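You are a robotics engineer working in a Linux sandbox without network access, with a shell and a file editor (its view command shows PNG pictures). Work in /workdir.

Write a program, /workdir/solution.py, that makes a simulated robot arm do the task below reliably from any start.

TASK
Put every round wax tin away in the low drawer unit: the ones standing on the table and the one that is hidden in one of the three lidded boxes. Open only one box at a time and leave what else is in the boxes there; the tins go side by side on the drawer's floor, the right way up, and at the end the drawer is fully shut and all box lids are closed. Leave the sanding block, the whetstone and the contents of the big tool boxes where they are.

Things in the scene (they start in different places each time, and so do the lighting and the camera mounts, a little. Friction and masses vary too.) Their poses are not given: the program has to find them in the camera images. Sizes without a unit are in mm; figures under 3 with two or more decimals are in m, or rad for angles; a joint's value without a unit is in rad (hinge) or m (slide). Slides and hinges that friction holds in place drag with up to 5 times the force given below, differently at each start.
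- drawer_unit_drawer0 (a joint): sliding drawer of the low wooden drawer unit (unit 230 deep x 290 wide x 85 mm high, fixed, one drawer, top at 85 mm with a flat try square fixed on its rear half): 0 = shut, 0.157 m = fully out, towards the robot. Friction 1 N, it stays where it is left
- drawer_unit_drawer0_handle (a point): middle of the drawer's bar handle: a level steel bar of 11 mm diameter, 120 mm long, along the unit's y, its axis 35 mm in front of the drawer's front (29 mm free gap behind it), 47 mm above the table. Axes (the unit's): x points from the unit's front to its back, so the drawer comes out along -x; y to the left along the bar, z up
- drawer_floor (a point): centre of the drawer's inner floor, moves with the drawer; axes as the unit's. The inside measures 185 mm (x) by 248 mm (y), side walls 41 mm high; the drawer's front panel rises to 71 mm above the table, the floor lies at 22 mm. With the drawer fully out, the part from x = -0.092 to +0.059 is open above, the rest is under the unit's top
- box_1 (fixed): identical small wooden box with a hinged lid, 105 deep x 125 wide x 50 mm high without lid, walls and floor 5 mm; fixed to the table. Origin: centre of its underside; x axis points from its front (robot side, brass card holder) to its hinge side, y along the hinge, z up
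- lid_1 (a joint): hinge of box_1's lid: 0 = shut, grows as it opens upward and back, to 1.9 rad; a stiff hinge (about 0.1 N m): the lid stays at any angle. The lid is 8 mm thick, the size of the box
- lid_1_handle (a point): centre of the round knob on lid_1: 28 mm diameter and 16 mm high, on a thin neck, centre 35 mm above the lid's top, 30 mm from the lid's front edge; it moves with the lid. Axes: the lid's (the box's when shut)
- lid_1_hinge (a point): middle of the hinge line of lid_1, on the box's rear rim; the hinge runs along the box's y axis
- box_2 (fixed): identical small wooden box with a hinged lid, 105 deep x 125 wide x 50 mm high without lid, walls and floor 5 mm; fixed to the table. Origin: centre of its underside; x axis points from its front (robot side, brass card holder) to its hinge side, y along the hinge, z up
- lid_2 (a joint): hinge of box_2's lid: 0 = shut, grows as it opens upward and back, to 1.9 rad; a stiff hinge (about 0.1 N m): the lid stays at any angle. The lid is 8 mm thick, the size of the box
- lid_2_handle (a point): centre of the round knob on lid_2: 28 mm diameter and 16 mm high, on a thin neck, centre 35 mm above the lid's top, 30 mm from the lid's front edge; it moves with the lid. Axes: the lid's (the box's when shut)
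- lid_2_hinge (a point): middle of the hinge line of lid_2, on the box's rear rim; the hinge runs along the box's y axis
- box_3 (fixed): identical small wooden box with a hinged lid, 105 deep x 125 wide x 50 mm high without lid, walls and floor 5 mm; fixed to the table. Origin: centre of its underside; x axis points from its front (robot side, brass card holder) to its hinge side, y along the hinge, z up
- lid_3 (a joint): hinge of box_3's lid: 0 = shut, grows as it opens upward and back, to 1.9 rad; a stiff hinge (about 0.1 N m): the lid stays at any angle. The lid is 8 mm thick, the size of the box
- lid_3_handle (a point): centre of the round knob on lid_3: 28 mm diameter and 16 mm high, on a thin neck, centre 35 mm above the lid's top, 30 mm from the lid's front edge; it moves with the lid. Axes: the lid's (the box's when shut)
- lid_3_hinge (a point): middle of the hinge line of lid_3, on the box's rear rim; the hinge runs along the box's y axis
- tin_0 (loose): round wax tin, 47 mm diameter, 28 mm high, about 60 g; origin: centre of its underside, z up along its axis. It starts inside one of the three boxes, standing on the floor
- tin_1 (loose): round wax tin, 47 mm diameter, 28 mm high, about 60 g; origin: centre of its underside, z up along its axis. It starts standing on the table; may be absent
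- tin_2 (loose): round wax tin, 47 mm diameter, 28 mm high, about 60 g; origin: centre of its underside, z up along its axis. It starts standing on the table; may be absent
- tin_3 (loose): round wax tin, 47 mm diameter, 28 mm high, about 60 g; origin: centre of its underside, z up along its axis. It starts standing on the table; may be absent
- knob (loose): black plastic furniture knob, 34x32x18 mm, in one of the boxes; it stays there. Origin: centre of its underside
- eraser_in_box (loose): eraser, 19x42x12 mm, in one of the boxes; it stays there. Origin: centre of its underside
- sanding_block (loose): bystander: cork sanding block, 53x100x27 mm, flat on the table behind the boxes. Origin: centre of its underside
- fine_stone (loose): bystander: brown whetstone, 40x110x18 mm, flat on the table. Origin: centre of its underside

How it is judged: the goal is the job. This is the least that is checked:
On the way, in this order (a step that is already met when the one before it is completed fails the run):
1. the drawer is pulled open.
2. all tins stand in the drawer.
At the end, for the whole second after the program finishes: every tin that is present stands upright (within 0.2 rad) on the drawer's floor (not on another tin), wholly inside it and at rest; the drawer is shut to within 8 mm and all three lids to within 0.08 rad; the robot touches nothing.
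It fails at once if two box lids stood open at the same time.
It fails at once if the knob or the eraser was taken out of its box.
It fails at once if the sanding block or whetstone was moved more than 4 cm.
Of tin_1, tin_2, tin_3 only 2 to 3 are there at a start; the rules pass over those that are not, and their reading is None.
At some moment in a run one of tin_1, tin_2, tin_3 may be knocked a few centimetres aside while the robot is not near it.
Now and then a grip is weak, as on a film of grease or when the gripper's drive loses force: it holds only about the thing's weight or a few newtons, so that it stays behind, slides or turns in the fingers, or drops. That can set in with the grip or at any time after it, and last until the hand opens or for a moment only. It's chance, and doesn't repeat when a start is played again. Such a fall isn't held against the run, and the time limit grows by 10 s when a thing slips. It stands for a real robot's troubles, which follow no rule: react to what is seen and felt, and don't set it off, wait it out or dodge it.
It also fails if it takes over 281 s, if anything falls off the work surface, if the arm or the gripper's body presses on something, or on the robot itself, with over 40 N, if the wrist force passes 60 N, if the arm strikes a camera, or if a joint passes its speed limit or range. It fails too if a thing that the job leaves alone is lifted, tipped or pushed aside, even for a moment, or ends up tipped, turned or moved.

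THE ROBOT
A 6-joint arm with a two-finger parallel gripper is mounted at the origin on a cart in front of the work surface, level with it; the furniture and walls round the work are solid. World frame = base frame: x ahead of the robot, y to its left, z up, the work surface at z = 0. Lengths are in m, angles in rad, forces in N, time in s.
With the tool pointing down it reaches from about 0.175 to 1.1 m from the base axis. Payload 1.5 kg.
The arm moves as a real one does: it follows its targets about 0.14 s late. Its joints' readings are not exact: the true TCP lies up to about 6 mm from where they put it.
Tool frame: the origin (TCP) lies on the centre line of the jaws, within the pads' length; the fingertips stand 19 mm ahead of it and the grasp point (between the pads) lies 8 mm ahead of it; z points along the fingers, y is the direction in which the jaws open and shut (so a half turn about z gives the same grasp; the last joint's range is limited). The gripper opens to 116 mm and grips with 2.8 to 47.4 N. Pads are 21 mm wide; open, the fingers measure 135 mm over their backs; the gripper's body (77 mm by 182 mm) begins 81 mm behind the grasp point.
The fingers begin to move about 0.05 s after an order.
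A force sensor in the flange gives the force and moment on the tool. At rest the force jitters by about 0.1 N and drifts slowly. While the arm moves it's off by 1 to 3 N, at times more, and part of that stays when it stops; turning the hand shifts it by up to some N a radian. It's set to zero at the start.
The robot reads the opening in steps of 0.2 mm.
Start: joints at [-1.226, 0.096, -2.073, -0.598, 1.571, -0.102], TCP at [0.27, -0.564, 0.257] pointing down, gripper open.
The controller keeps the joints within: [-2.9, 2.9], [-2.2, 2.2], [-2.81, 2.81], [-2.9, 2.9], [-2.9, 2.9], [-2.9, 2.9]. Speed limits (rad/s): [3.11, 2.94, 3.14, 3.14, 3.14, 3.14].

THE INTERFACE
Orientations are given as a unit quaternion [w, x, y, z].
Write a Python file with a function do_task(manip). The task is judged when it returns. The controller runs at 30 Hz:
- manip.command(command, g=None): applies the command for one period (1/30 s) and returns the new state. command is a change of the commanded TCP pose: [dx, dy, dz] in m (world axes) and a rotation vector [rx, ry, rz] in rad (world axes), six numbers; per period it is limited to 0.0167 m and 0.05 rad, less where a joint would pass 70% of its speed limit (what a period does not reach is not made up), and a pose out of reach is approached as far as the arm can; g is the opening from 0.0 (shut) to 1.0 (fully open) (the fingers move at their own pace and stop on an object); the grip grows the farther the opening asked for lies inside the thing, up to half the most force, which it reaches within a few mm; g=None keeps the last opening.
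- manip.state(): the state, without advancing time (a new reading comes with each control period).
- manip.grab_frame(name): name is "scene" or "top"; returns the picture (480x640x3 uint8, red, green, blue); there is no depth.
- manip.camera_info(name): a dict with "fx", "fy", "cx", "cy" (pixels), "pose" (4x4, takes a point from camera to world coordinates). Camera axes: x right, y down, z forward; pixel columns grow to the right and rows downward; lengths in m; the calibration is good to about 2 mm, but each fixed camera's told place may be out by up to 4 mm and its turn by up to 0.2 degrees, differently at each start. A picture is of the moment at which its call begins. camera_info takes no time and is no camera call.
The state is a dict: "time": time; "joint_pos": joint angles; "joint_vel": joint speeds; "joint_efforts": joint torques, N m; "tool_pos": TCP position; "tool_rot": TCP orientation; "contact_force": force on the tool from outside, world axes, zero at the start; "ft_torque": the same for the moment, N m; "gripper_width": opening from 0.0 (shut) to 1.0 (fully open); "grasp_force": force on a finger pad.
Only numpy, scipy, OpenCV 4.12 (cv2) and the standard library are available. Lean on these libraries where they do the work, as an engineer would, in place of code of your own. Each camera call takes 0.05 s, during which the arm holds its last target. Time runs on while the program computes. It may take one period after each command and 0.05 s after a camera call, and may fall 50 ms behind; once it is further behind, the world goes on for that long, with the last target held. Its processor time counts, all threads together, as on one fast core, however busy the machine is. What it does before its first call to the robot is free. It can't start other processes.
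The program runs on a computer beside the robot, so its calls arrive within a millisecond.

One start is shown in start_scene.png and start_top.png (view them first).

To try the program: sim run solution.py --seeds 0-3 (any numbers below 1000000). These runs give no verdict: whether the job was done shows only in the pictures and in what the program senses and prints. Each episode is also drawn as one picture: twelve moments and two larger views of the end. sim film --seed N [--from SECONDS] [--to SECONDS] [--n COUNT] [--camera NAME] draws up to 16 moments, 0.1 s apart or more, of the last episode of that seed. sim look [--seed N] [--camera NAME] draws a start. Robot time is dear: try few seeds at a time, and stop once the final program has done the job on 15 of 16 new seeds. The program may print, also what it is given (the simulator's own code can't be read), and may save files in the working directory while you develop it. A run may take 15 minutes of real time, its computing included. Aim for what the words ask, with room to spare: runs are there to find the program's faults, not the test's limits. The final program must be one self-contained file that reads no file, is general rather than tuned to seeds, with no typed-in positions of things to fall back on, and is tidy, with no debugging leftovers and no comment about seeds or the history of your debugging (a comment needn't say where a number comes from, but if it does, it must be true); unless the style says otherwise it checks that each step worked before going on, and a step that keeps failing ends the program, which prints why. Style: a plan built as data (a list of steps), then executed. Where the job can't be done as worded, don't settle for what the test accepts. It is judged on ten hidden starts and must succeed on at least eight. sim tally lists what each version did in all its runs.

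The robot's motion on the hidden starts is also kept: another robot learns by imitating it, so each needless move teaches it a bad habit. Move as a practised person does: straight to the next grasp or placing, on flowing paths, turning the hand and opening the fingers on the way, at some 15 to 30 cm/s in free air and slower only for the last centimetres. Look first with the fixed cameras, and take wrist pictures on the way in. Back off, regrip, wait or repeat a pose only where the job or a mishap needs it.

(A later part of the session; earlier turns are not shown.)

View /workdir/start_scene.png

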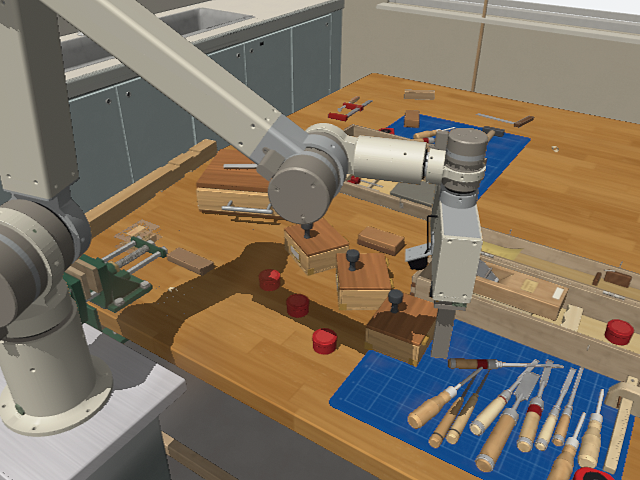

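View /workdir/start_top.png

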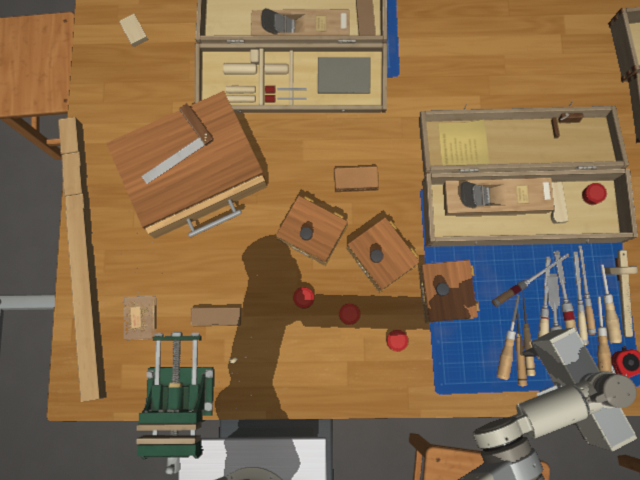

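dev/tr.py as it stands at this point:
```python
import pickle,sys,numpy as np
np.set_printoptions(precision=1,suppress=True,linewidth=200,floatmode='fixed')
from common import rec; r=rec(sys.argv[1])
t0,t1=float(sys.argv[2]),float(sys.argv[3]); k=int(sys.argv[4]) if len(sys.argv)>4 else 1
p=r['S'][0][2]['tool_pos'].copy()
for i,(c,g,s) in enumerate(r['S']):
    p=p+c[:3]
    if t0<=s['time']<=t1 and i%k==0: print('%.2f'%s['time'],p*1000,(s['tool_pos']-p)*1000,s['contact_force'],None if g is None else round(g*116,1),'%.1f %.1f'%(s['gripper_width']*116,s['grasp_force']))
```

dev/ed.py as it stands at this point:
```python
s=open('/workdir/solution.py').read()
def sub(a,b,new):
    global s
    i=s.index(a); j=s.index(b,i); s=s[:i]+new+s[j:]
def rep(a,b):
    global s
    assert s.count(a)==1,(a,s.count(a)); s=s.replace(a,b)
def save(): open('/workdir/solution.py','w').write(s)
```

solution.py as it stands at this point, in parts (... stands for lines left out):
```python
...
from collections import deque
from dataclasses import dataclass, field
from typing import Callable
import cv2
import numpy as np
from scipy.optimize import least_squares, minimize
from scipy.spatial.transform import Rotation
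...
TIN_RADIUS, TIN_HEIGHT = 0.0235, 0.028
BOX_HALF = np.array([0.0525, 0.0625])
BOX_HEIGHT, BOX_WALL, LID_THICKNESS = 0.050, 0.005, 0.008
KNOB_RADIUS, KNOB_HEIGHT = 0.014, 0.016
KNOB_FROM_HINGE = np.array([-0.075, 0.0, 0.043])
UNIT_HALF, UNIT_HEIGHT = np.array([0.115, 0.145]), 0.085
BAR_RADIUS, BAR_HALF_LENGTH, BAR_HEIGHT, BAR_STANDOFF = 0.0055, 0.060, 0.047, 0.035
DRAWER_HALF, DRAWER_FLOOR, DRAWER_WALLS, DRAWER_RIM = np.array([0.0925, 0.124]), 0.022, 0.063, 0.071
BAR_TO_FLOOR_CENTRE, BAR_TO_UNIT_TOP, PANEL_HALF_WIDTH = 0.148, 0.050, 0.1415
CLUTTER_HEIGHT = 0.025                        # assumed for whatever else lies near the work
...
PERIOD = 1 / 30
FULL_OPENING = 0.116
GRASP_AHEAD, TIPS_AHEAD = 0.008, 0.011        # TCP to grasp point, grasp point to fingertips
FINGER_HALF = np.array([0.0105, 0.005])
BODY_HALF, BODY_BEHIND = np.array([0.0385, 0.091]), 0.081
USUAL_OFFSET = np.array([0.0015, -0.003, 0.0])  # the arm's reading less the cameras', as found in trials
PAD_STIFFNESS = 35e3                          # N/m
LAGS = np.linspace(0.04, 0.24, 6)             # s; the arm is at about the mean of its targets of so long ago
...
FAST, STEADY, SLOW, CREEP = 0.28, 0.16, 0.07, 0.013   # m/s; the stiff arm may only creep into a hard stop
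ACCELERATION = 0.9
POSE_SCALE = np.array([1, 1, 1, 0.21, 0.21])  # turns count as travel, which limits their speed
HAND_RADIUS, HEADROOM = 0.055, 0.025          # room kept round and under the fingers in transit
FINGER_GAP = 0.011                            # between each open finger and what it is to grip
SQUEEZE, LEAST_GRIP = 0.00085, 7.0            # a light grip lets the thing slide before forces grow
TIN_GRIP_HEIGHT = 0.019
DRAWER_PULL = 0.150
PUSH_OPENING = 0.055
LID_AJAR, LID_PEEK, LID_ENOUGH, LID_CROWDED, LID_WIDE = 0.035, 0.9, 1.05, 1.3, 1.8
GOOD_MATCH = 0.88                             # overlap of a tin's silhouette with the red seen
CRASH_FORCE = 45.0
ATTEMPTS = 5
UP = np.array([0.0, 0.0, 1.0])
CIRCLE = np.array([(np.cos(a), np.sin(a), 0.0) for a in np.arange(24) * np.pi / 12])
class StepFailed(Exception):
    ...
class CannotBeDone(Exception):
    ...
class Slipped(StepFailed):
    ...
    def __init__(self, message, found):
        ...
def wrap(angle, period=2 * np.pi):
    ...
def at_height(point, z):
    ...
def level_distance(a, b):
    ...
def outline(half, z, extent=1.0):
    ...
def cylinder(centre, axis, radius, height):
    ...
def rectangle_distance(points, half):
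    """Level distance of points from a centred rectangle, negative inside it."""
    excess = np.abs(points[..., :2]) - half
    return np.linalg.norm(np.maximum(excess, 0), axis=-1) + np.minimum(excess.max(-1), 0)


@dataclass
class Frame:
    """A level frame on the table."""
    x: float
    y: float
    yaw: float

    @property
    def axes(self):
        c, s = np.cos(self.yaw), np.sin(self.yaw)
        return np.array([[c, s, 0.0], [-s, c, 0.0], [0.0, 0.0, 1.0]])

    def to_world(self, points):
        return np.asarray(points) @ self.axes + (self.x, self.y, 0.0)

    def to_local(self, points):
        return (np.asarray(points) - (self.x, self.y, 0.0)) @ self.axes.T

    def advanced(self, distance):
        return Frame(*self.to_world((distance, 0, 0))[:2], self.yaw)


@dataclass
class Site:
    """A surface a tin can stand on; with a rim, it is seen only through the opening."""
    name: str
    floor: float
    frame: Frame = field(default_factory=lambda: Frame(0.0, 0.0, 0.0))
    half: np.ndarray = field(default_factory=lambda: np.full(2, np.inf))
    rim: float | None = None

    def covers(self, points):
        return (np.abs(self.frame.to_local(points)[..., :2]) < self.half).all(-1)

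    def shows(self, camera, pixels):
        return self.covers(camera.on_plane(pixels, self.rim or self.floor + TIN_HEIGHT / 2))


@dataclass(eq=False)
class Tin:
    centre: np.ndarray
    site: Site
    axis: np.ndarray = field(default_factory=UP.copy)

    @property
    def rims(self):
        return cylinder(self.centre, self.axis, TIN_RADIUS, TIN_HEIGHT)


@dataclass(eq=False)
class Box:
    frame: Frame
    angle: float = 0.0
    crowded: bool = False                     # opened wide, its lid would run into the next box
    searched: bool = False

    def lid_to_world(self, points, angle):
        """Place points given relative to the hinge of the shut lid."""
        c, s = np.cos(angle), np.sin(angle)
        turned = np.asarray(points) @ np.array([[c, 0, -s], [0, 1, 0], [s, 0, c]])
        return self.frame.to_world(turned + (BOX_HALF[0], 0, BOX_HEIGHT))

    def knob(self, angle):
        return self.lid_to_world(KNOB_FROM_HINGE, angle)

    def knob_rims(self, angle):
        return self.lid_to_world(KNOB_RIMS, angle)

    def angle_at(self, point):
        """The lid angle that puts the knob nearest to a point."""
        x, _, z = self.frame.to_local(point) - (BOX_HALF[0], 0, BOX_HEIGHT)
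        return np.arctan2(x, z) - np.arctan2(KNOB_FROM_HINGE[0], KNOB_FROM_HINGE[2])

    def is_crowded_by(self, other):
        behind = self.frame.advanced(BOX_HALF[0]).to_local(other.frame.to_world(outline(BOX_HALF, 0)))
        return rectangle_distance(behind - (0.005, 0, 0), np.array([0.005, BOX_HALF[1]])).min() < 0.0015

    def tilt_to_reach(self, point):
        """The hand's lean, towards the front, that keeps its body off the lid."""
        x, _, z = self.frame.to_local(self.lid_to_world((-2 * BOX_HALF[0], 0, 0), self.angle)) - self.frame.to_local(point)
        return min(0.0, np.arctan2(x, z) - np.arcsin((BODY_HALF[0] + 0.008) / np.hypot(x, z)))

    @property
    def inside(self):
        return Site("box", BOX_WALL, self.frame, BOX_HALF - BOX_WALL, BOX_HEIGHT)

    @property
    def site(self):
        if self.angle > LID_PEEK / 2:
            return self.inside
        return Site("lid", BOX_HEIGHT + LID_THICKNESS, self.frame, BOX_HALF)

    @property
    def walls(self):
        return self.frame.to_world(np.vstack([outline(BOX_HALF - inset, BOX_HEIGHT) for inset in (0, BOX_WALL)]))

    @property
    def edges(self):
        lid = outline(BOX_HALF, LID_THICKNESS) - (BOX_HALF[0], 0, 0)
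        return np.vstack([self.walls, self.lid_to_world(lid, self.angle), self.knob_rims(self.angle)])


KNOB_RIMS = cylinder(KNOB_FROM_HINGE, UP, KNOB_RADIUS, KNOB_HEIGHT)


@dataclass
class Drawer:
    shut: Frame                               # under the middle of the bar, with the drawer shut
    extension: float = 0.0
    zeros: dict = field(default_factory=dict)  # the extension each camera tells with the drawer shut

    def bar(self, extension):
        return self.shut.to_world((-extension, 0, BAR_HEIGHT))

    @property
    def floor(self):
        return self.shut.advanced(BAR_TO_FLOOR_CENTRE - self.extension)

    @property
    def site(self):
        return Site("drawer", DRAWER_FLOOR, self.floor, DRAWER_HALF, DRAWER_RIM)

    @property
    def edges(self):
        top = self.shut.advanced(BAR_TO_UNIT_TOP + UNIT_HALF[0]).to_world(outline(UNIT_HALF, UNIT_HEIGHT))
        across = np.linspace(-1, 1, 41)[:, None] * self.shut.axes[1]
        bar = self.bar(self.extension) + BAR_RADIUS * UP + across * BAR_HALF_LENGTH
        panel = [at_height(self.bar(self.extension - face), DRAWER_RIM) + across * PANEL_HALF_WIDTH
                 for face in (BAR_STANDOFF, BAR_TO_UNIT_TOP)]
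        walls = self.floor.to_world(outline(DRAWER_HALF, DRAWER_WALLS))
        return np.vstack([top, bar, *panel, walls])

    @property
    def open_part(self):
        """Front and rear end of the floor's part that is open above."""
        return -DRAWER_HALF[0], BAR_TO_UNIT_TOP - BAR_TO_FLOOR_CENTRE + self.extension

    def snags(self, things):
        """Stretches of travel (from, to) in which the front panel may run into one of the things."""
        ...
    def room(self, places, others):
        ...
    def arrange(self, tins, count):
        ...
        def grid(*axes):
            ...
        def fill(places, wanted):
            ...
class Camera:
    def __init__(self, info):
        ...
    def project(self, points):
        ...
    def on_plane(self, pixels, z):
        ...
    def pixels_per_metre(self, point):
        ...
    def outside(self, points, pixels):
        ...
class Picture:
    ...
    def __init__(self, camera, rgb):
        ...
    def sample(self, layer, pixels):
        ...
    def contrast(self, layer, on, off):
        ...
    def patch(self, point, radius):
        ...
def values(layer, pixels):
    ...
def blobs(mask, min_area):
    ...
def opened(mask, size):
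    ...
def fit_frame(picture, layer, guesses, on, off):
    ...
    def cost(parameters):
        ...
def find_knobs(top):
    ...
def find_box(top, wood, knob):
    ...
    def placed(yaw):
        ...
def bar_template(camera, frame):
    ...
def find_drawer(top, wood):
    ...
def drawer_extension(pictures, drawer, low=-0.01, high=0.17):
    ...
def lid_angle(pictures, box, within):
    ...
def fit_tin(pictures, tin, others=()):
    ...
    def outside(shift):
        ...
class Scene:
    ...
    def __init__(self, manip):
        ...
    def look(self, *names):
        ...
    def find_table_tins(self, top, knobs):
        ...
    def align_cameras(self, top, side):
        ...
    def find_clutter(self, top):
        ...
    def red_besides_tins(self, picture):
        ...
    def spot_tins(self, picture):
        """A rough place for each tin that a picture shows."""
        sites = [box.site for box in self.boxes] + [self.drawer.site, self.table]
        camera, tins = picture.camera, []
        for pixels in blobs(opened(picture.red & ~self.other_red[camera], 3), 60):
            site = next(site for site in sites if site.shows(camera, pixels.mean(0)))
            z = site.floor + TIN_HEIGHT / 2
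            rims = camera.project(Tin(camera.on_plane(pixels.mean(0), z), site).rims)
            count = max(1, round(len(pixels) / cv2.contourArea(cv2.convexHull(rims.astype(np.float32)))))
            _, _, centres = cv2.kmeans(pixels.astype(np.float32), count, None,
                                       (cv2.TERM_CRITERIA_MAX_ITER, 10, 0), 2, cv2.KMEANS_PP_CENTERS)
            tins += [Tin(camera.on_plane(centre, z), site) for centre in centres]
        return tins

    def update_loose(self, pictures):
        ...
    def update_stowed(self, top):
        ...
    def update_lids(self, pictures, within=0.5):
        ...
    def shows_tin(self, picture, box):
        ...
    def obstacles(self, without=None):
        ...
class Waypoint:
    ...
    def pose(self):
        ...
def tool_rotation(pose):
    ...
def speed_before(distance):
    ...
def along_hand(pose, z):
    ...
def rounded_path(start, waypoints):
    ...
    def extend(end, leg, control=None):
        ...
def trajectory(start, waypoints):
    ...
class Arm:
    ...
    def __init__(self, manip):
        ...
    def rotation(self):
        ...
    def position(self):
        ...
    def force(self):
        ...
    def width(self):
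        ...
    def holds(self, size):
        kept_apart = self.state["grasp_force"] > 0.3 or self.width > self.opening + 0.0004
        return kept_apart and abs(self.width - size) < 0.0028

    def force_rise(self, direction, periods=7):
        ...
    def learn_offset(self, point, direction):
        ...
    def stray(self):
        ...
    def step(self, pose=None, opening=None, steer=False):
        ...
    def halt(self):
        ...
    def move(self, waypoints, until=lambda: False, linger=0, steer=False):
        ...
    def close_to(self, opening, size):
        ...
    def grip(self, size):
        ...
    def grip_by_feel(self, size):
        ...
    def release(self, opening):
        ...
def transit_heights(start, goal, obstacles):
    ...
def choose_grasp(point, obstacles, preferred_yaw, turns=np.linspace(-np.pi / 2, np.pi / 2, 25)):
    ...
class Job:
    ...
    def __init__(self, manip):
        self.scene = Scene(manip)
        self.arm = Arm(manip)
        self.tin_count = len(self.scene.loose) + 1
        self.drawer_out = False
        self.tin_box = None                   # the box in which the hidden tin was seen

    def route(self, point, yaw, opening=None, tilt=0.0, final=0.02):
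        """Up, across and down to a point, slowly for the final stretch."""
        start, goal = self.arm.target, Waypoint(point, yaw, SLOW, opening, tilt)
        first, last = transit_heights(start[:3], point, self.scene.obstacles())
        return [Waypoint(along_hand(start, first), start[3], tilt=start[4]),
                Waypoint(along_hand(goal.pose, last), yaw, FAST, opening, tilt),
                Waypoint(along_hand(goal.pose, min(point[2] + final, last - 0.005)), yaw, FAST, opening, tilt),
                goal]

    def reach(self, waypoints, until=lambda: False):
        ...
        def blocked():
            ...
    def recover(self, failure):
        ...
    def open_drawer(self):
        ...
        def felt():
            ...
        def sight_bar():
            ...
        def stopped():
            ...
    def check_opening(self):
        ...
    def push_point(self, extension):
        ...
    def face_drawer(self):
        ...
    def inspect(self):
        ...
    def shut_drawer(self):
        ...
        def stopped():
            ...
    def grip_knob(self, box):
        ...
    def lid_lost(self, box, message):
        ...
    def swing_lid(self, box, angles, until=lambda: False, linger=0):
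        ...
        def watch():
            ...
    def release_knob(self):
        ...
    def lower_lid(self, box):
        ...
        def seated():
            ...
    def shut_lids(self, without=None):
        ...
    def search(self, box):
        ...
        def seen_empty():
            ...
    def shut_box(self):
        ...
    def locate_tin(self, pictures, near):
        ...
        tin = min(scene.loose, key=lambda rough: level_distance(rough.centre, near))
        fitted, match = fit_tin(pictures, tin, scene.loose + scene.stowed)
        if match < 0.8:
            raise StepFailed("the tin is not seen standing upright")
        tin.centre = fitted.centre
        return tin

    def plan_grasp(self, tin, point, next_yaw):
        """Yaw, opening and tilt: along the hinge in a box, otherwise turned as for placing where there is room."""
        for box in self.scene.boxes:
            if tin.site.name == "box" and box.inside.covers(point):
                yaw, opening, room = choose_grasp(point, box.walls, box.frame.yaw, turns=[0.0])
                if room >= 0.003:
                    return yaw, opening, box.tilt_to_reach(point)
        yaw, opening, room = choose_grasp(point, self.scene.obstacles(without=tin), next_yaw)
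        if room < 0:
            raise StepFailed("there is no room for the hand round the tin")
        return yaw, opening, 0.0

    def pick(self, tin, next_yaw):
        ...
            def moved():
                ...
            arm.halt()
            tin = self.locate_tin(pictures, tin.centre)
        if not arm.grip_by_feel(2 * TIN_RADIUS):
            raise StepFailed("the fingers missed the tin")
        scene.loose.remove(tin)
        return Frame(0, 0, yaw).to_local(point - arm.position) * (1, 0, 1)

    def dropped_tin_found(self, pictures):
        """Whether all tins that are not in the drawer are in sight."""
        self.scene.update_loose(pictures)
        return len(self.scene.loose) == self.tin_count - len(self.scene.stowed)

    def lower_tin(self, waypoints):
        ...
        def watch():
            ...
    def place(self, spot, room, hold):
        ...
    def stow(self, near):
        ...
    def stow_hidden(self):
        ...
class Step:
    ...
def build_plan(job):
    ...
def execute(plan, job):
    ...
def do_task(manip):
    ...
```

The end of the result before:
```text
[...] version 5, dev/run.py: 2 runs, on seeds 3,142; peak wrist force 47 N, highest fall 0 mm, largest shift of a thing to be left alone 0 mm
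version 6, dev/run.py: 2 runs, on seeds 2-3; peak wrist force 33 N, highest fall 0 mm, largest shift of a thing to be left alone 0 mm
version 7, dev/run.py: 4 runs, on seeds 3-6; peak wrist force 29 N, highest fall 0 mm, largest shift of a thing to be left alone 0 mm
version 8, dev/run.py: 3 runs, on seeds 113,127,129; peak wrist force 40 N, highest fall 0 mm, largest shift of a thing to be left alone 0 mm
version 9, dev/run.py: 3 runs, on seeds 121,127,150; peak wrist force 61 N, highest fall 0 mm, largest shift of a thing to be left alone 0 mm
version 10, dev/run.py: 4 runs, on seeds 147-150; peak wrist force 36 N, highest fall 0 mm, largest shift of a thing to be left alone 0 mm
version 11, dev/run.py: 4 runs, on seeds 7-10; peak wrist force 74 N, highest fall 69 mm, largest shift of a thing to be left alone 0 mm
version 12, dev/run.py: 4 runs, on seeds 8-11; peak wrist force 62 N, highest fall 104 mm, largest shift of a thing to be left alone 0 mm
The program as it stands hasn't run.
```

```bash
cd /workdir; python3 dev/tr.py 92156 15.0 21.0 1
```

```text
15.00 [ 529.8 -297.1   50.1] [ 1.7 -5.0 14.5] [ 0.2 -0.5  0.9] 69.0 69.1 0.0
15.03 [ 529.8 -297.3   47.8] [ 1.7 -4.1 14.2] [ 0.4 -0.1  0.6] 69.0 69.1 0.0
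15.07 [ 529.8 -297.6   45.5] [ 1.5 -3.2 13.7] [1.0 0.0 0.3] 69.0 69.1 0.0
15.10 [ 529.9 -298.0   43.1] [ 1.3 -2.4 13.3] [0.9 0.1 0.1] 69.0 69.1 0.0
15.13 [ 529.9 -298.3   40.8] [ 1.1 -1.6 12.9] [0.8 0.4 0.2] 69.0 69.1 0.0
15.17 [ 530.0 -298.7   38.5] [ 0.9 -1.0 12.4] [ 1.0  0.3 -0.0] 69.0 69.1 0.0
15.20 [ 530.1 -299.0   36.2] [ 0.6 -0.5 12.0] [0.5 0.4 0.0] 69.0 69.1 0.0
15.23 [ 530.2 -299.3   34.0] [ 0.2 -0.0 11.4] [ 0.4 -0.1  0.1] 69.0 69.1 0.0
15.27 [ 530.4 -299.6   32.7] [-0.2  0.5 10.0] [ 1.0  0.8 -0.2] 69.0 69.1 0.0
15.30 [ 530.5 -299.9   32.0] [-0.7  1.0  7.8] [ 0.4  0.3 -0.3] 69.0 69.1 0.0
15.33 [ 530.7 -300.3   32.0] [-1.2  1.7  5.2] [ 0.2  0.3 -0.4] 43.0 69.1 0.0
15.37 [ 530.8 -300.5   32.0] [-1.7  2.2  2.9] [ 0.5  0.3 -0.8] 43.0 68.6 0.0
15.40 [ 530.8 -300.7   32.0] [-2.1  2.6  1.0] [ 0.4  0.4 -0.8] 43.0 66.2 0.0
15.43 [ 530.9 -300.8   32.0] [-2.4  2.9 -0.3] [ 0.4  0.3 -0.3] 43.0 62.7 0.0
15.47 [ 530.9 -300.8   32.0] [-2.6  3.0 -1.0] [0.6 0.1 0.1] 43.0 59.0 0.0
15.50 [ 530.9 -300.8   32.0] [-2.6  3.1 -1.4] [0.5 0.1 0.3] 43.0 54.9 0.0
15.53 [ 530.9 -300.9   32.0] [-2.6  3.1 -1.4] [ 0.6  0.3 -0.1] 43.0 50.6 0.0
15.57 [ 530.9 -300.9   32.0] [-2.5  3.0 -1.3] [ 0.6  0.2 -0.1] 43.0 46.8 0.3
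15.60 [ 530.9 -300.9   32.0] [-2.2  2.8 -1.2] [ 0.3 -0.0 -0.8] 43.0 45.5 23.7
15.63 [ 530.9 -300.9   32.0] [-1.9  2.5 -0.9] [ 0.7  0.2 -0.3] 45.3 45.5 23.7
15.67 [ 531.4 -301.5   32.7] [-1.9  2.8 -1.3] [ 0.6  0.0 -0.7] 45.3 45.5 20.7
15.70 [ 531.5 -301.8   34.0] [-1.6  2.8 -2.3] [ 0.7 -0.1 -0.8] 45.3 45.6 15.6
15.73 [ 531.6 -301.9   36.5] [-1.1  2.6 -4.4] [ 0.3 -0.1 -1.0] 45.3 45.6 14.4
15.77 [ 531.5 -301.9   40.0] [-0.5  2.2 -7.5] [ 0.8 -0.5 -1.3] 45.3 45.6 14.0
15.80 [ 531.3 -301.9   44.5] [  0.1   1.8 -11.6] [ 0.6 -0.1 -1.5] 45.3 45.6 13.8
15.83 [ 531.1 -301.8   49.9] [  0.6   1.6 -16.1] [ 0.8 -0.5 -1.1] 45.3 45.6 13.8
15.87 [ 530.9 -301.7   56.4] [  0.4   1.7 -20.9] [ 0.8 -0.3 -1.6] 45.3 45.6 13.8
15.90 [ 530.9 -301.8   63.9] [  0.2   2.0 -25.6] [ 1.0 -0.5 -2.2] 45.3 45.6 13.8
15.93 [ 531.0 -301.9   72.3] [  0.1   2.1 -29.7] [ 0.6 -0.1 -2.5] 45.3 45.6 13.8
15.97 [ 531.0 -302.0   81.6] [  0.4   2.0 -33.2] [ 0.3 -0.9 -3.1] 45.3 45.6 13.8
16.00 [ 530.9 -302.0   90.9] [  0.8   1.7 -35.7] [ 1.0 -0.3 -2.3] 45.3 45.6 13.8
16.03 [ 530.8 -301.9  100.2] [  1.1   1.6 -37.5] [ 0.4 -0.9 -1.4] 45.3 45.6 13.8
16.07 [ 530.7 -301.9  109.5] [  1.3   1.5 -38.7] [ 0.4 -1.0 -1.3] 45.3 45.6 13.8
16.10 [ 530.5 -301.8  118.8] [  1.2   1.6 -39.4] [-0.5  0.7 -1.9] 45.3 45.6 13.8
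16.13 [ 530.5 -301.8  128.1] [  1.1   1.7 -39.9] [ 0.5  0.1 -1.5] 45.3 45.6 13.8
16.17 [ 530.5 -301.9  137.4] [  1.0   1.8 -40.0] [ 1.3  0.2 -2.1] 45.3 45.6 13.8
16.20 [ 530.5 -301.3  146.2] [  1.0   1.2 -39.4] [ 1.0  0.3 -1.7] 45.3 45.6 13.8
16.23 [ 530.7 -299.6  153.7] [  0.9  -0.5 -37.5] [ 0.8 -0.6 -0.9] 45.3 45.6 13.8
16.27 [ 530.8 -296.9  159.9] [  0.9  -3.3 -34.3] [ 0.8  0.5 -0.6] 45.3 45.6 13.8
16.30 [ 531.0 -293.1  164.7] [  0.7  -7.2 -29.9] [-0.1 -0.1 -0.6] 45.3 45.6 13.8
16.33 [ 531.3 -288.2  168.4] [  0.4 -12.1 -25.0] [ 1.3 -0.3 -0.0] 45.3 45.6 13.8
16.37 [ 531.7 -282.0  171.0] [ -0.0 -17.7 -19.7] [ 1.1 -0.7 -0.1] 45.3 45.6 13.8
16.40 [ 532.3 -274.3  172.4] [ -0.5 -23.6 -14.4] [ 0.4 -1.8 -0.1] 45.3 45.6 13.8
16.43 [ 532.9 -265.5  172.6] [ -0.5 -29.7  -8.7] [-0.5 -0.8 -1.6] 45.3 45.6 13.8
16.47 [ 533.5 -255.9  171.6] [  0.4 -35.6  -2.3] [ 0.0 -0.3 -0.6] 47.8 45.6 13.8
16.50 [ 533.9 -246.0  170.5] [  1.9 -40.6   3.2] [ 0.1 -1.0 -0.1] 47.8 46.2 0.9
16.53 [ 534.0 -236.2  169.4] [  3.4 -44.1   7.3] [ 0.2 -1.3  1.0] 47.8 47.0 0.0
16.57 [ 534.1 -226.4  168.2] [  4.6 -46.2   9.9] [ 0.2 -2.5  1.1] 47.8 47.4 0.0
16.60 [ 534.2 -216.8  167.1] [  5.0 -46.8  10.9] [ 0.5 -1.6  0.9] 47.8 47.5 0.0
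16.63 [ 534.5 -207.5  166.0] [  4.5 -46.5  10.9] [ 0.1 -0.8  0.2] 47.8 47.7 0.0
16.67 [ 535.1 -198.3  164.8] [  3.4 -45.5  10.3] [-0.2 -0.3  0.1] 45.3 47.7 0.0
16.70 [ 535.9 -189.3  163.7] [  2.0 -44.3   9.4] [-0.1  0.7 -0.4] 45.3 47.4 0.0
16.73 [ 536.9 -180.4  162.6] [  0.8 -43.3   8.8] [0.4 0.4 0.3] 45.3 46.3 0.0
16.77 [ 537.9 -171.4  161.4] [  0.1 -42.7   8.5] [-0.4  1.2  0.4] 45.3 45.8 0.0
16.80 [ 538.9 -162.4  160.3] [ -0.3 -42.3   8.4] [0.1 0.3 0.9] 45.3 45.5 0.0
16.83 [ 539.7 -153.4  159.1] [ -0.4 -42.1   8.3] [ 0.4 -0.6 -0.3] 45.3 45.5 0.0
16.87 [ 540.4 -144.3  158.0] [ -0.2 -42.0   8.3] [ 0.4 -0.4 -0.8] 45.3 45.3 0.0
16.90 [ 541.2 -145.4  158.0] [ -0.1 -31.9   7.2] [ 0.3  0.3 -0.1] 56.3 45.3 0.0
16.93 [ 541.7 -146.0  158.0] [  0.4 -22.7   6.1] [0.8 2.6 1.1] 56.3 45.8 0.0
16.97 [ 542.0 -146.4  158.0] [  0.7 -15.3   5.1] [0.8 2.2 0.1] 56.3 48.2 0.0
17.00 [ 542.2 -146.6  158.0] [  1.1 -10.0   4.3] [0.4 1.1 0.1] 56.3 51.5 0.0
17.03 [ 542.3 -146.8  158.0] [ 1.5 -6.6  4.0] [0.3 1.0 0.2] 56.3 53.9 0.0
17.07 [ 542.4 -146.9  158.0] [ 1.8 -4.6  3.8] [0.4 1.1 0.8] 56.3 55.1 0.0
17.10 [ 542.4 -146.9  158.0] [ 2.1 -3.6  3.9] [0.5 0.7 0.5] 56.3 55.7 0.0
17.13 [ 542.4 -146.9  158.0] [ 2.2 -3.2  3.9] [0.6 0.6 0.5] 56.3 56.1 0.0
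17.17 [ 542.5 -147.0  158.0] [ 2.2 -3.1  3.8] [0.2 0.0 0.3] 56.3 56.2 0.0
17.20 [ 542.5 -147.0  158.0] [ 2.0 -3.1  3.7] [0.5 0.2 0.1] 56.3 56.2 0.0
17.23 [ 542.5 -147.0  158.0] [ 1.8 -3.0  3.5] [0.1 0.1 0.5] 56.3 56.2 0.0
17.47 [ 542.0 -146.2  158.5] [ 0.9 -2.5  1.7] [ 0.4 -0.2 -0.1] 56.3 56.2 0.0
17.50 [ 542.1 -146.7  159.3] [ 0.8 -1.8  0.8] [ 0.2 -0.5  0.2] 56.3 56.2 0.0
17.53 [ 542.4 -148.5  159.4] [0.4 0.3 0.6] [ 0.1  0.2 -0.0] 56.3 56.2 0.0
17.57 [ 542.8 -151.3  158.7] [-0.0  3.3  1.2] [0.3 0.2 0.0] 56.3 56.2 0.0
17.60 [ 543.3 -155.1  157.5] [-0.5  7.0  2.4] [ 0.3 -0.0  0.1] 69.0 56.2 0.0
17.63 [ 543.9 -159.8  155.8] [-1.2 11.7  4.1] [0.4 0.5 0.4] 69.0 56.8 0.0
17.67 [ 544.7 -165.4  153.5] [-2.1 16.9  5.9] [0.4 1.2 1.0] 69.0 59.2 0.0
17.70 [ 545.7 -172.1  150.8] [-3.7 22.2  7.3] [0.2 1.8 0.7] 69.0 62.6 0.0
17.73 [ 546.9 -179.7  147.5] [-5.3 27.1  8.8] [0.2 2.0 0.2] 69.0 65.7 0.0
17.77 [ 548.3 -188.0  143.8] [-6.7 31.3 10.4] [0.2 2.6 0.2] 69.0 67.4 0.0
17.80 [ 549.8 -196.6  139.8] [-7.5 34.4 12.0] [ 0.7  1.6 -0.2] 69.0 68.2 0.0
17.83 [ 551.2 -205.0  135.8] [-7.7 36.2 13.2] [ 0.6  1.9 -0.3] 69.0 68.6 0.0
17.87 [ 552.4 -213.2  131.9] [-7.6 37.1 14.2] [-0.9  2.2 -0.4] 69.0 68.7 0.0
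17.90 [ 553.5 -221.3  127.9] [-7.2 37.4 14.7] [-1.5  0.7  0.1] 69.0 68.9 0.0
17.93 [ 554.6 -229.4  124.0] [-6.8 37.4 15.1] [ 0.1 -0.8  0.6] 69.0 68.9 0.0
17.97 [ 555.6 -237.4  120.0] [-6.5 37.2 15.1] [ 1.1 -0.4  0.3] 69.0 68.9 0.0
18.00 [ 556.6 -245.4  115.7] [-6.3 37.0 15.4] [-0.0  0.4  0.3] 69.0 69.1 0.0
18.03 [ 557.6 -253.0  110.9] [-6.3 36.5 16.1] [0.5 0.3 0.4] 69.0 69.1 0.0
18.07 [ 558.6 -259.9  105.5] [-6.1 35.3 17.4] [1.1 0.8 0.7] 69.0 69.1 0.0
18.10 [ 559.3 -265.4   99.8] [-5.8 32.8 18.9] [0.4 0.4 1.1] 69.0 69.1 0.0
18.13 [ 559.8 -269.2   94.1] [-5.2 28.9 20.2] [-0.0 -0.0  0.1] 69.0 69.1 0.0
18.17 [ 560.1 -271.4   88.3] [-4.4 23.9 21.2] [ 0.9 -0.6  1.1] 69.0 69.1 0.0
18.20 [ 560.2 -272.0   82.6] [-3.5 18.1 22.0] [ 0.5 -1.9  0.5] 69.0 69.1 0.0
18.23 [ 560.1 -271.9   76.6] [-2.6 12.7 22.7] [ 1.0 -1.6  0.5] 69.0 69.1 0.0
18.27 [ 560.0 -271.8   71.3] [-2.0  8.5 22.5] [ 1.3 -1.0  0.2] 69.0 69.1 0.0
18.30 [ 560.0 -271.7   67.1] [-1.6  5.7 21.0] [ 1.2 -1.0  0.9] 69.0 69.1 0.0
18.33 [ 559.9 -271.7   63.8] [-1.6  4.1 18.5] [ 0.6 -0.4 -0.1] 69.0 69.1 0.0
18.37 [ 560.0 -271.8   61.4] [-1.9  3.5 15.4] [ 0.4 -0.4  0.8] 69.0 69.1 0.0
18.40 [ 560.1 -271.9   59.1] [-2.4  3.4 12.5] [ 1.0 -0.2 -0.2] 69.0 69.1 0.0
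18.43 [ 560.3 -272.1   56.8] [-2.8  3.4 10.3] [ 0.7 -1.0 -0.7] 69.0 69.1 0.0
18.47 [ 560.4 -272.2   54.5] [-3.0  3.5  8.9] [ 0.0 -0.5 -0.2] 69.0 69.1 0.0
18.50 [ 560.6 -272.2   52.2] [-3.1  3.5  8.2] [0.2 0.2 0.0] 69.0 69.1 0.0
18.53 [ 560.6 -272.3   49.9] [-2.8  3.2  8.1] [-0.2 -0.1 -0.0] 69.0 69.1 0.0
18.57 [ 560.6 -272.2   47.6] [-2.2  2.7  8.4] [ 0.8 -0.0  0.1] 69.0 69.1 0.0
18.60 [ 560.5 -272.1   45.3] [-1.4  2.1  9.0] [0.8 0.2 0.4] 69.0 69.1 0.0
18.63 [ 560.3 -271.9   43.0] [-0.5  1.3  9.6] [ 0.8 -0.0  0.1] 69.0 69.1 0.0
18.67 [ 560.0 -271.7   40.7] [ 0.3  0.6 10.1] [1.0 0.1 0.0] 69.0 69.1 0.0
18.70 [ 559.7 -271.4   38.5] [ 1.0  0.0 10.5] [ 0.9 -0.0  0.2] 69.0 69.1 0.0
18.73 [ 559.4 -271.2   36.2] [ 1.3 -0.5 10.7] [ 0.6 -0.6  0.1] 69.0 69.1 0.0
18.77 [ 559.2 -270.9   34.0] [ 1.5 -0.8 10.7] [ 0.5 -0.3  0.1] 69.0 69.1 0.0
18.80 [ 559.1 -270.8   32.7] [ 1.5 -1.0  9.8] [0.9 0.1 0.6] 69.0 69.1 0.0
18.83 [ 558.9 -270.6   32.0] [ 1.5 -1.1  8.3] [0.8 0.2 0.0] 69.0 69.1 0.0
18.87 [ 559.0 -270.5   32.0] [ 1.3 -1.2  6.2] [0.3 0.1 0.2] 43.0 69.1 0.0
18.90 [ 559.1 -270.5   32.0] [ 1.1 -1.1  4.4] [ 0.6  0.1 -0.0] 43.0 68.6 0.0
18.93 [ 559.1 -270.4   32.0] [ 0.9 -1.0  3.0] [ 0.4 -0.0 -0.1] 43.0 66.2 0.0
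18.97 [ 559.1 -270.4   32.0] [ 0.8 -1.0  2.0] [0.7 0.1 0.1] 43.0 62.7 0.0
19.00 [ 559.1 -270.4   32.0] [ 0.7 -1.0  1.5] [ 0.5 -0.0  0.3] 43.0 59.0 0.0
19.03 [ 559.1 -270.4   32.0] [ 0.8 -1.0  1.4] [ 0.4 -0.2  0.3] 43.0 54.9 0.0
19.07 [ 559.1 -270.4   32.0] [ 1.3 -0.6  1.4] [ 15.8   2.2 -12.3] 43.0 50.6 7.6
19.10 [ 559.1 -270.4   32.0] [ 1.6 -0.4  1.4] [ 15.2   2.3 -13.2] 43.0 49.8 23.7
19.13 [ 559.1 -270.4   32.0] [ 1.6 -0.4  1.4] [11.9  3.4 -6.8] 43.0 49.8 23.7
19.17 [ 559.1 -270.4   32.0] [ 1.6 -0.4  1.4] [11.7  3.6 -6.6] 43.0 49.8 23.7
19.20 [ 559.1 -270.4   32.0] [ 1.6 -0.4  1.4] [11.7  3.2 -6.9] 49.6 49.8 23.7
19.23 [ 558.7 -270.3   32.7] [ 2.0 -0.5  0.7] [12.0  3.8 -7.0] 49.6 49.8 23.7
19.27 [ 558.5 -270.3   34.0] [ 2.2 -0.6 -0.5] [11.4  3.4 -6.8] 49.6 49.8 19.6
19.30 [ 558.3 -270.2   36.5] [ 2.4 -0.6 -3.1] [ 9.5  3.1 -5.1] 49.6 49.8 14.5
19.33 [ 558.2 -270.2   40.0] [ 2.4 -0.7 -6.5] [ 8.9  3.0 -5.2] 49.6 49.9 13.2
19.37 [ 558.2 -270.1   44.5] [  2.5  -0.7 -10.9] [ 12.5   2.5 -15.4] 49.6 49.9 13.0
19.40 [ 558.1 -270.1   49.9] [  2.5  -0.5 -15.7] [ 11.9   5.5 -15.1] 49.6 49.9 10.1
19.43 [ 558.5 -270.2   49.9] [  1.7   0.1 -14.5] [ 15.3   5.2 -24.8] 60.9 49.9 16.2
19.47 [ 558.8 -270.3   49.9] [  0.9   0.5 -12.6] [  8.2   7.0 -15.1] 60.9 50.4 7.8
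19.50 [ 558.9 -270.3   49.9] [ 1.1 -0.8 -9.1] [ 0.8 -0.7 -0.4] 60.9 52.8 0.0
19.53 [ 559.0 -270.4   49.9] [ 2.2 -1.5 -5.4] [ 1.7 -0.5  0.4] 60.9 56.1 0.0
19.57 [ 559.1 -270.4   50.6] [ 2.7 -1.9 -3.3] [ 0.4  0.0 -0.6] 60.9 58.6 0.0
19.60 [ 559.1 -270.4   51.8] [ 2.8 -2.0 -2.6] [0.4 0.8 0.3] 60.9 59.7 0.0
19.63 [ 559.1 -270.4   54.1] [ 2.7 -2.0 -3.8] [-0.1  0.3  0.5] 60.9 60.4 0.0
19.67 [ 559.1 -270.4   57.3] [ 2.5 -1.9 -6.1] [0.4 0.2 0.2] 60.9 60.7 0.0
19.70 [ 559.1 -270.4   61.5] [ 2.3 -1.8 -9.1] [ 0.3  0.9 -0.2] 60.9 60.9 0.0
19.73 [ 559.1 -270.4   66.6] [  2.0  -1.7 -12.8] [ 0.1  0.4 -0.5] 60.9 60.9 0.0
19.77 [ 559.1 -270.4   72.6] [  1.7  -1.5 -16.7] [ 0.3 -0.3 -0.8] 60.9 60.9 0.0
19.80 [ 559.1 -270.4   79.3] [  1.3  -1.2 -20.5] [ 0.7  0.1 -0.9] 60.9 60.9 0.0
19.83 [ 559.1 -270.4   85.3] [  0.8  -1.0 -22.7] [-0.1  0.2 -0.6] 60.9 60.9 0.0
19.87 [ 559.1 -270.4   90.4] [  0.5  -0.8 -23.0] [ 0.3  0.3 -0.6] 60.9 60.9 0.0
19.90 [ 559.1 -270.4   94.6] [  0.5  -0.7 -21.6] [-0.0  0.2  0.5] 60.9 60.9 0.0
19.93 [ 559.1 -270.4   97.8] [  0.6  -0.8 -19.0] [ 0.6  0.5 -0.5] 60.9 60.9 0.0
19.97 [ 559.1 -270.4  100.1] [  0.7  -0.9 -15.6] [ 0.3 -0.3  0.6] 60.9 60.9 0.0
20.00 [ 559.1 -270.4  101.3] [  0.7  -0.9 -11.6] [0.6 0.2 0.4] 60.9 60.9 0.0
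20.03 [ 559.1 -270.4  102.0] [ 0.7 -0.9 -7.9] [0.2 0.7 1.1] 60.9 60.9 0.0
20.07 [ 559.1 -270.4  102.0] [ 0.6 -0.8 -4.4] [0.3 0.6 1.3] 60.9 60.9 0.0
20.10 [ 559.1 -270.4  102.0] [ 0.5 -0.7 -1.9] [0.6 0.0 0.9] 60.9 60.9 0.0
20.13 [ 559.1 -270.4  102.0] [ 0.4 -0.7 -0.4] [0.5 0.1 0.4] 60.9 60.9 0.0
20.17 [ 559.1 -270.4  102.0] [ 0.2 -0.6  0.4] [ 0.3  0.0 -0.1] 60.9 60.9 0.0
20.20 [ 559.1 -270.4  102.0] [-0.1 -0.4  0.5] [ 0.3 -0.3  0.1] 60.9 60.9 0.0
20.23 [ 559.1 -270.4  102.0] [-0.3 -0.2  0.3] [ 0.6 -0.2 -0.3] 60.9 60.9 0.0
20.47 [ 558.7 -270.6  102.0] [-0.4  0.1 -0.1] [ 0.5 -0.2 -0.5] 69.0 60.9 0.0
20.50 [ 558.3 -270.9  101.7] [0.0 0.4 0.2] [ 0.8 -0.3 -0.2] 69.0 61.4 0.0
20.53 [ 558.1 -271.0  100.2] [0.2 0.6 1.7] [ 0.5 -0.3 -0.2] 69.0 63.8 0.0
20.57 [ 557.9 -271.1   97.7] [0.4 0.7 4.3] [ 0.3 -0.3 -0.2] 69.0 66.3 0.0
20.60 [ 557.8 -271.2   94.2] [0.5 0.8 7.8] [ 0.5 -0.3 -0.1] 69.0 67.7 0.0
20.63 [ 557.6 -271.3   89.7] [ 0.6  0.8 12.1] [ 1.0 -0.3  0.6] 69.0 68.4 0.0
20.67 [ 557.5 -271.3   84.2] [ 0.8  0.5 16.9] [-0.0  0.2  0.3] 69.0 68.7 0.0
20.70 [ 557.5 -271.3   77.9] [ 1.4 -0.1 21.8] [ 0.5 -0.1  1.0] 69.0 68.9 0.0
20.73 [ 557.2 -271.2   72.4] [ 2.4 -1.0 24.9] [ 0.5 -0.1  1.3] 69.0 68.9 0.0
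20.77 [ 556.8 -270.9   67.9] [ 3.3 -1.8 25.7] [0.1 0.1 1.2] 69.0 68.9 0.0
20.80 [ 556.4 -270.7   64.3] [ 4.0 -2.4 24.5] [ 0.3 -0.2  0.4] 69.0 68.9 0.0
20.83 [ 556.1 -270.4   61.7] [ 4.2 -2.7 21.8] [ 1.4 -0.3  0.5] 69.0 69.1 0.0
20.87 [ 555.9 -270.3   59.4] [ 4.0 -2.7 18.7] [1.0 0.6 0.3] 69.0 69.1 0.0
20.90 [ 555.8 -270.2   57.1] [ 3.5 -2.5 16.0] [ 1.1  0.2 -0.1] 69.0 69.1 0.0
20.93 [ 555.8 -270.2   54.8] [ 2.6 -2.1 13.8] [ 0.8  0.3 -0.4] 69.0 69.1 0.0
20.97 [ 556.0 -270.2   52.5] [ 1.7 -1.5 12.2] [ 0.4 -0.5  0.1] 69.0 69.1 0.0
21.00 [ 556.2 -270.3   50.1] [ 0.7 -1.0 11.1] [-0.1 -0.6 -0.1] 69.0 69.1 0.0
```

```bash
cd /workdir/dev; cat > /tmp/e1.py <<'EOF'
from ed import *
rep('''        return self.covers(camera.on_plane(pixels, self.rim or self.floor + TIN_HEIGHT / 2))
''','''        return self.covers(camera.on_plane(pixels, self.rim or self.floor + TIN_HEIGHT / 2))

    @property
    def fence(self):
        """Points on and beyond the rim, where no finger may go."""
        return self.frame.to_world(np.vstack([outline(self.half + out, self.rim) for out in np.arange(0, 0.04, 0.008)]))
''')
sub('''    @property
    def site(self):
        return Site("drawer"''','''    @property
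    def open_part''','''    @property
    def site(self):
        front, back = self.open_part
        half = np.array([(back - front) / 2, DRAWER_HALF[1]])
        return Site("drawer", DRAWER_FLOOR, self.floor.advanced((front + back) / 2), half, DRAWER_RIM)

    @property
    def top(self):
        return Site("unit", UNIT_HEIGHT, self.shut.advanced(BAR_TO_UNIT_TOP + UNIT_HALF[0]), UNIT_HALF)

    @property
    def edges(self):
        top = self.top.frame.to_world(outline(UNIT_HALF, UNIT_HEIGHT))
        bar = self.shut.advanced(-self.extension).to_world(outline((BAR_RADIUS, BAR_HALF_LENGTH), BAR_HEIGHT + BAR_RADIUS))
        across = np.linspace(-1, 1, 41)[:, None] * self.shut.axes[1]
        panel = [at_height(self.bar(self.extension - face), DRAWER_RIM) + across * PANEL_HALF_WIDTH
                 for face in (BAR_STANDOFF, BAR_TO_UNIT_TOP)]
        walls = self.floor.to_world(outline(DRAWER_HALF, DRAWER_WALLS))
        return np.vstack([top, bar, *panel, walls])

''')
rep('[self.drawer.site, self.table]','[self.drawer.top, self.drawer.site, self.table]')
rep('abs(self.width - size) < 0.0028','-0.0028 < self.width - size < 0.0018')
rep('''    def route(self, point, yaw, opening=None, tilt=0.0, final=0.02):
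        """Up, across and down to a point, slowly for the final stretch."""
        start, goal = self.arm.target, Waypoint(point, yaw, SLOW, opening, tilt)
''','''    def route(self, point, yaw, opening=None, tilt=0.0, final=0.02, speed=SLOW):
        """Up, across and down to a point, at a low speed for the final stretch."""
        start, goal = self.arm.target, Waypoint(point, yaw, speed, opening, tilt)
''')
sub('    def plan_grasp(self','    def dropped_tin_found','''    def approach(self, tin, point, next_yaw):
        """The way to a tin: jaws along the hinge in a box, otherwise turned as for placing where there is room."""
        obstacles = self.scene.obstacles(without=tin)
        if tin.site.rim:
            obstacles = np.vstack([obstacles, tin.site.fence])
        for box in self.scene.boxes:
            if tin.site.name == "box" and box.inside.covers(point):
                yaw, opening, room = choose_grasp(point, tin.site.fence, box.frame.yaw, turns=[0.0])
                if room >= 0.003:
                    return self.route(point, yaw, opening, box.tilt_to_reach(point), final=0.03)
        yaw, opening, room = choose_grasp(point, obstacles, next_yaw)
        if room < 0:
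            raise StepFailed("there is no room for the hand round the tin")
        if room < 0.005 or tin.site.rim:
            return self.route(point, yaw, opening, final=0.065, speed=SLOW / 2)
        return self.route(point, yaw, opening)

    def pick(self, tin, next_yaw):
        """Grip a tin, with a last look on the way down in case it has moved; returns where it is in the hand."""
        arm, scene = self.arm, self.scene
        for _ in range(ATTEMPTS):
            point = at_height(tin.centre, tin.site.floor + TIN_GRIP_HEIGHT)
            pictures = []

            def moved():
                if pictures or tin.site.rim or np.linalg.norm(arm.target[:3] - point) > 0.05:
                    return False
                pictures.extend(scene.look("scene"))
                seen, match = fit_tin(pictures, tin, scene.loose)
                return match < 0.7 or level_distance(seen.centre, tin.centre) > 0.005

            if not self.reach(self.approach(tin, point, next_yaw), moved):
                break
            arm.halt()
            tin = self.locate_tin(pictures, tin.centre)
        if not arm.grip_by_feel(2 * TIN_RADIUS):
            raise StepFailed("the fingers missed the tin")
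        scene.loose.remove(tin)
        hold = Frame(0, 0, arm.target[3]).to_local(point - arm.position) * (1, 0, 1)
        self.draw_clear(tin)
        return hold

    def draw_clear(self, tin):
        """Slide a gripped tin out from under anything that would catch it on its way up."""
        arm, edges = self.arm, self.scene.obstacles()
        edges = edges[edges[:, 2] > tin.site.floor + TIN_HEIGHT + 0.002]
        away = at_height(tin.centre - edges[level_distance(edges, tin.centre).argmin()], 0)
        overlap = TIN_RADIUS - np.linalg.norm(away)
        if overlap > -0.002:
            clear = arm.target[:3] + away / np.linalg.norm(away) * (overlap + 0.006) + 0.002 * UP
            arm.move([Waypoint(clear, arm.target[3], SLOW, tilt=arm.target[4])])

''')
save()
EOF
cp /tmp/e1.py e1.py; python3 e1.py; cd ..; cat dev/off.py; python3 - <<'EOF'
import sys; sys.path.insert(0,'dev')
import numpy as np, solution as S
# which in-box positions can be grasped?
b=S.Box(S.Frame(0.5,-0.2,0.0),angle=1.8)
class Sc:
    boxes=[b]
    def obstacles(s,without=None): return b.edges
j=S.Job.__new__(S.Job); j.scene=Sc()
j.route=lambda p,y,o=None,t=0,final=0.02,speed=0:(y,o,t,speed)
for x in np.linspace(-0.024,0.024,9):
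    row=''
    for y in np.linspace(0,0.034,10):
        t=S.Tin(b.frame.to_world((x,y,0.019)),b.inside)
        try: r=j.approach(t,S.at_height(t.centre,0.024),0.0); row+=' %5.2f%s'%(r[0],'s' if r[3] else ' ')
        except S.StepFailed: row+='   --  '
    print('%5.0f'%(x*1000),row)
EOF
```

```text
import sys; sys.path.insert(0,'/workdir')
from common import *
import solution as S, time
np.set_printoptions(precision=4,suppress=True,linewidth=200)
class M:
    def __init__(s,info,fr): s.i=info; s.f=fr
    def camera_info(s,n): return s.i[n]
    def grab_frame(s,n): return s.f[n]
def load(name):
    r=rec(name)
    fr={}
    for t,n,f in r['F']: fr.setdefault(n,f)
    return r,S.Scene(M(r['info'],fr))
if __name__=='__main__':
  for d in D:
    t=time.time(); sc=S.Scene(M({n:d[n+'_info'] for n in('top','scene')},d)); t1=time.time(); P=sc.look(); t2=time.time()
    f=[S.fit_tin(P,x) for x in sc.loose]; t3=time.time()
    print('%.2f %.3f %.3f'%(t1-t,t2-t1,t3-t2),[round(float(S.fit_tin(P[:1],x)[1]),2) for x in sc.loose],[round(float(m),2) for _,m in f],[round(np.degrees(b.frame.yaw)) for b in sc.boxes],[S.lid_angle(P[:1],b,0.4) for b in sc.boxes],S.drawer_extension(P,sc.drawer),S.drawer_extension(P[1:],sc.drawer))
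  r,sc=load('78267')
  F=r['F']
  for i in range(0,len(F),2):
    P=[S.Picture(sc.cameras[n],f) for t,n,f in F[i:i+2]]
    print(round(F[i][0],1),S.drawer_extension(P[:1],sc.drawer),S.drawer_extension(P[1:],sc.drawer),[S.lid_angle(P,b) for b in sc.boxes],[S.lid_angle(P[:1],b,0.4) for b in sc.boxes],[sc.shows_tin(P[1],b) for b in sc.boxes])
  -24   0.00   0.00   0.00   0.00   0.00   0.00s   --     --     --     --  
  -18   0.00   0.00   0.00   0.00   0.00   0.00s   --     --     --     --  
  -12   0.00   0.00   0.00   0.00   0.00   0.00s  0.79s  0.92s   --     --  
   -6   0.00   0.00   0.00   0.00   0.00   0.00s -0.65s   --     --     --  
    0   0.00   0.00   0.00   0.00   0.00   0.00s   --     --     --     --  
    6   0.00   0.00   0.00   0.00   0.00   0.00s   --     --     --     --  
   12   0.00   0.00   0.00   0.00   0.00   0.00s   --     --     --     --  
   18   0.00   0.00   0.00   0.00   0.00   0.00s   --     --     --     --  
   24   0.00   0.00   0.00   0.00   0.00   0.00s   --     --     --     --
```

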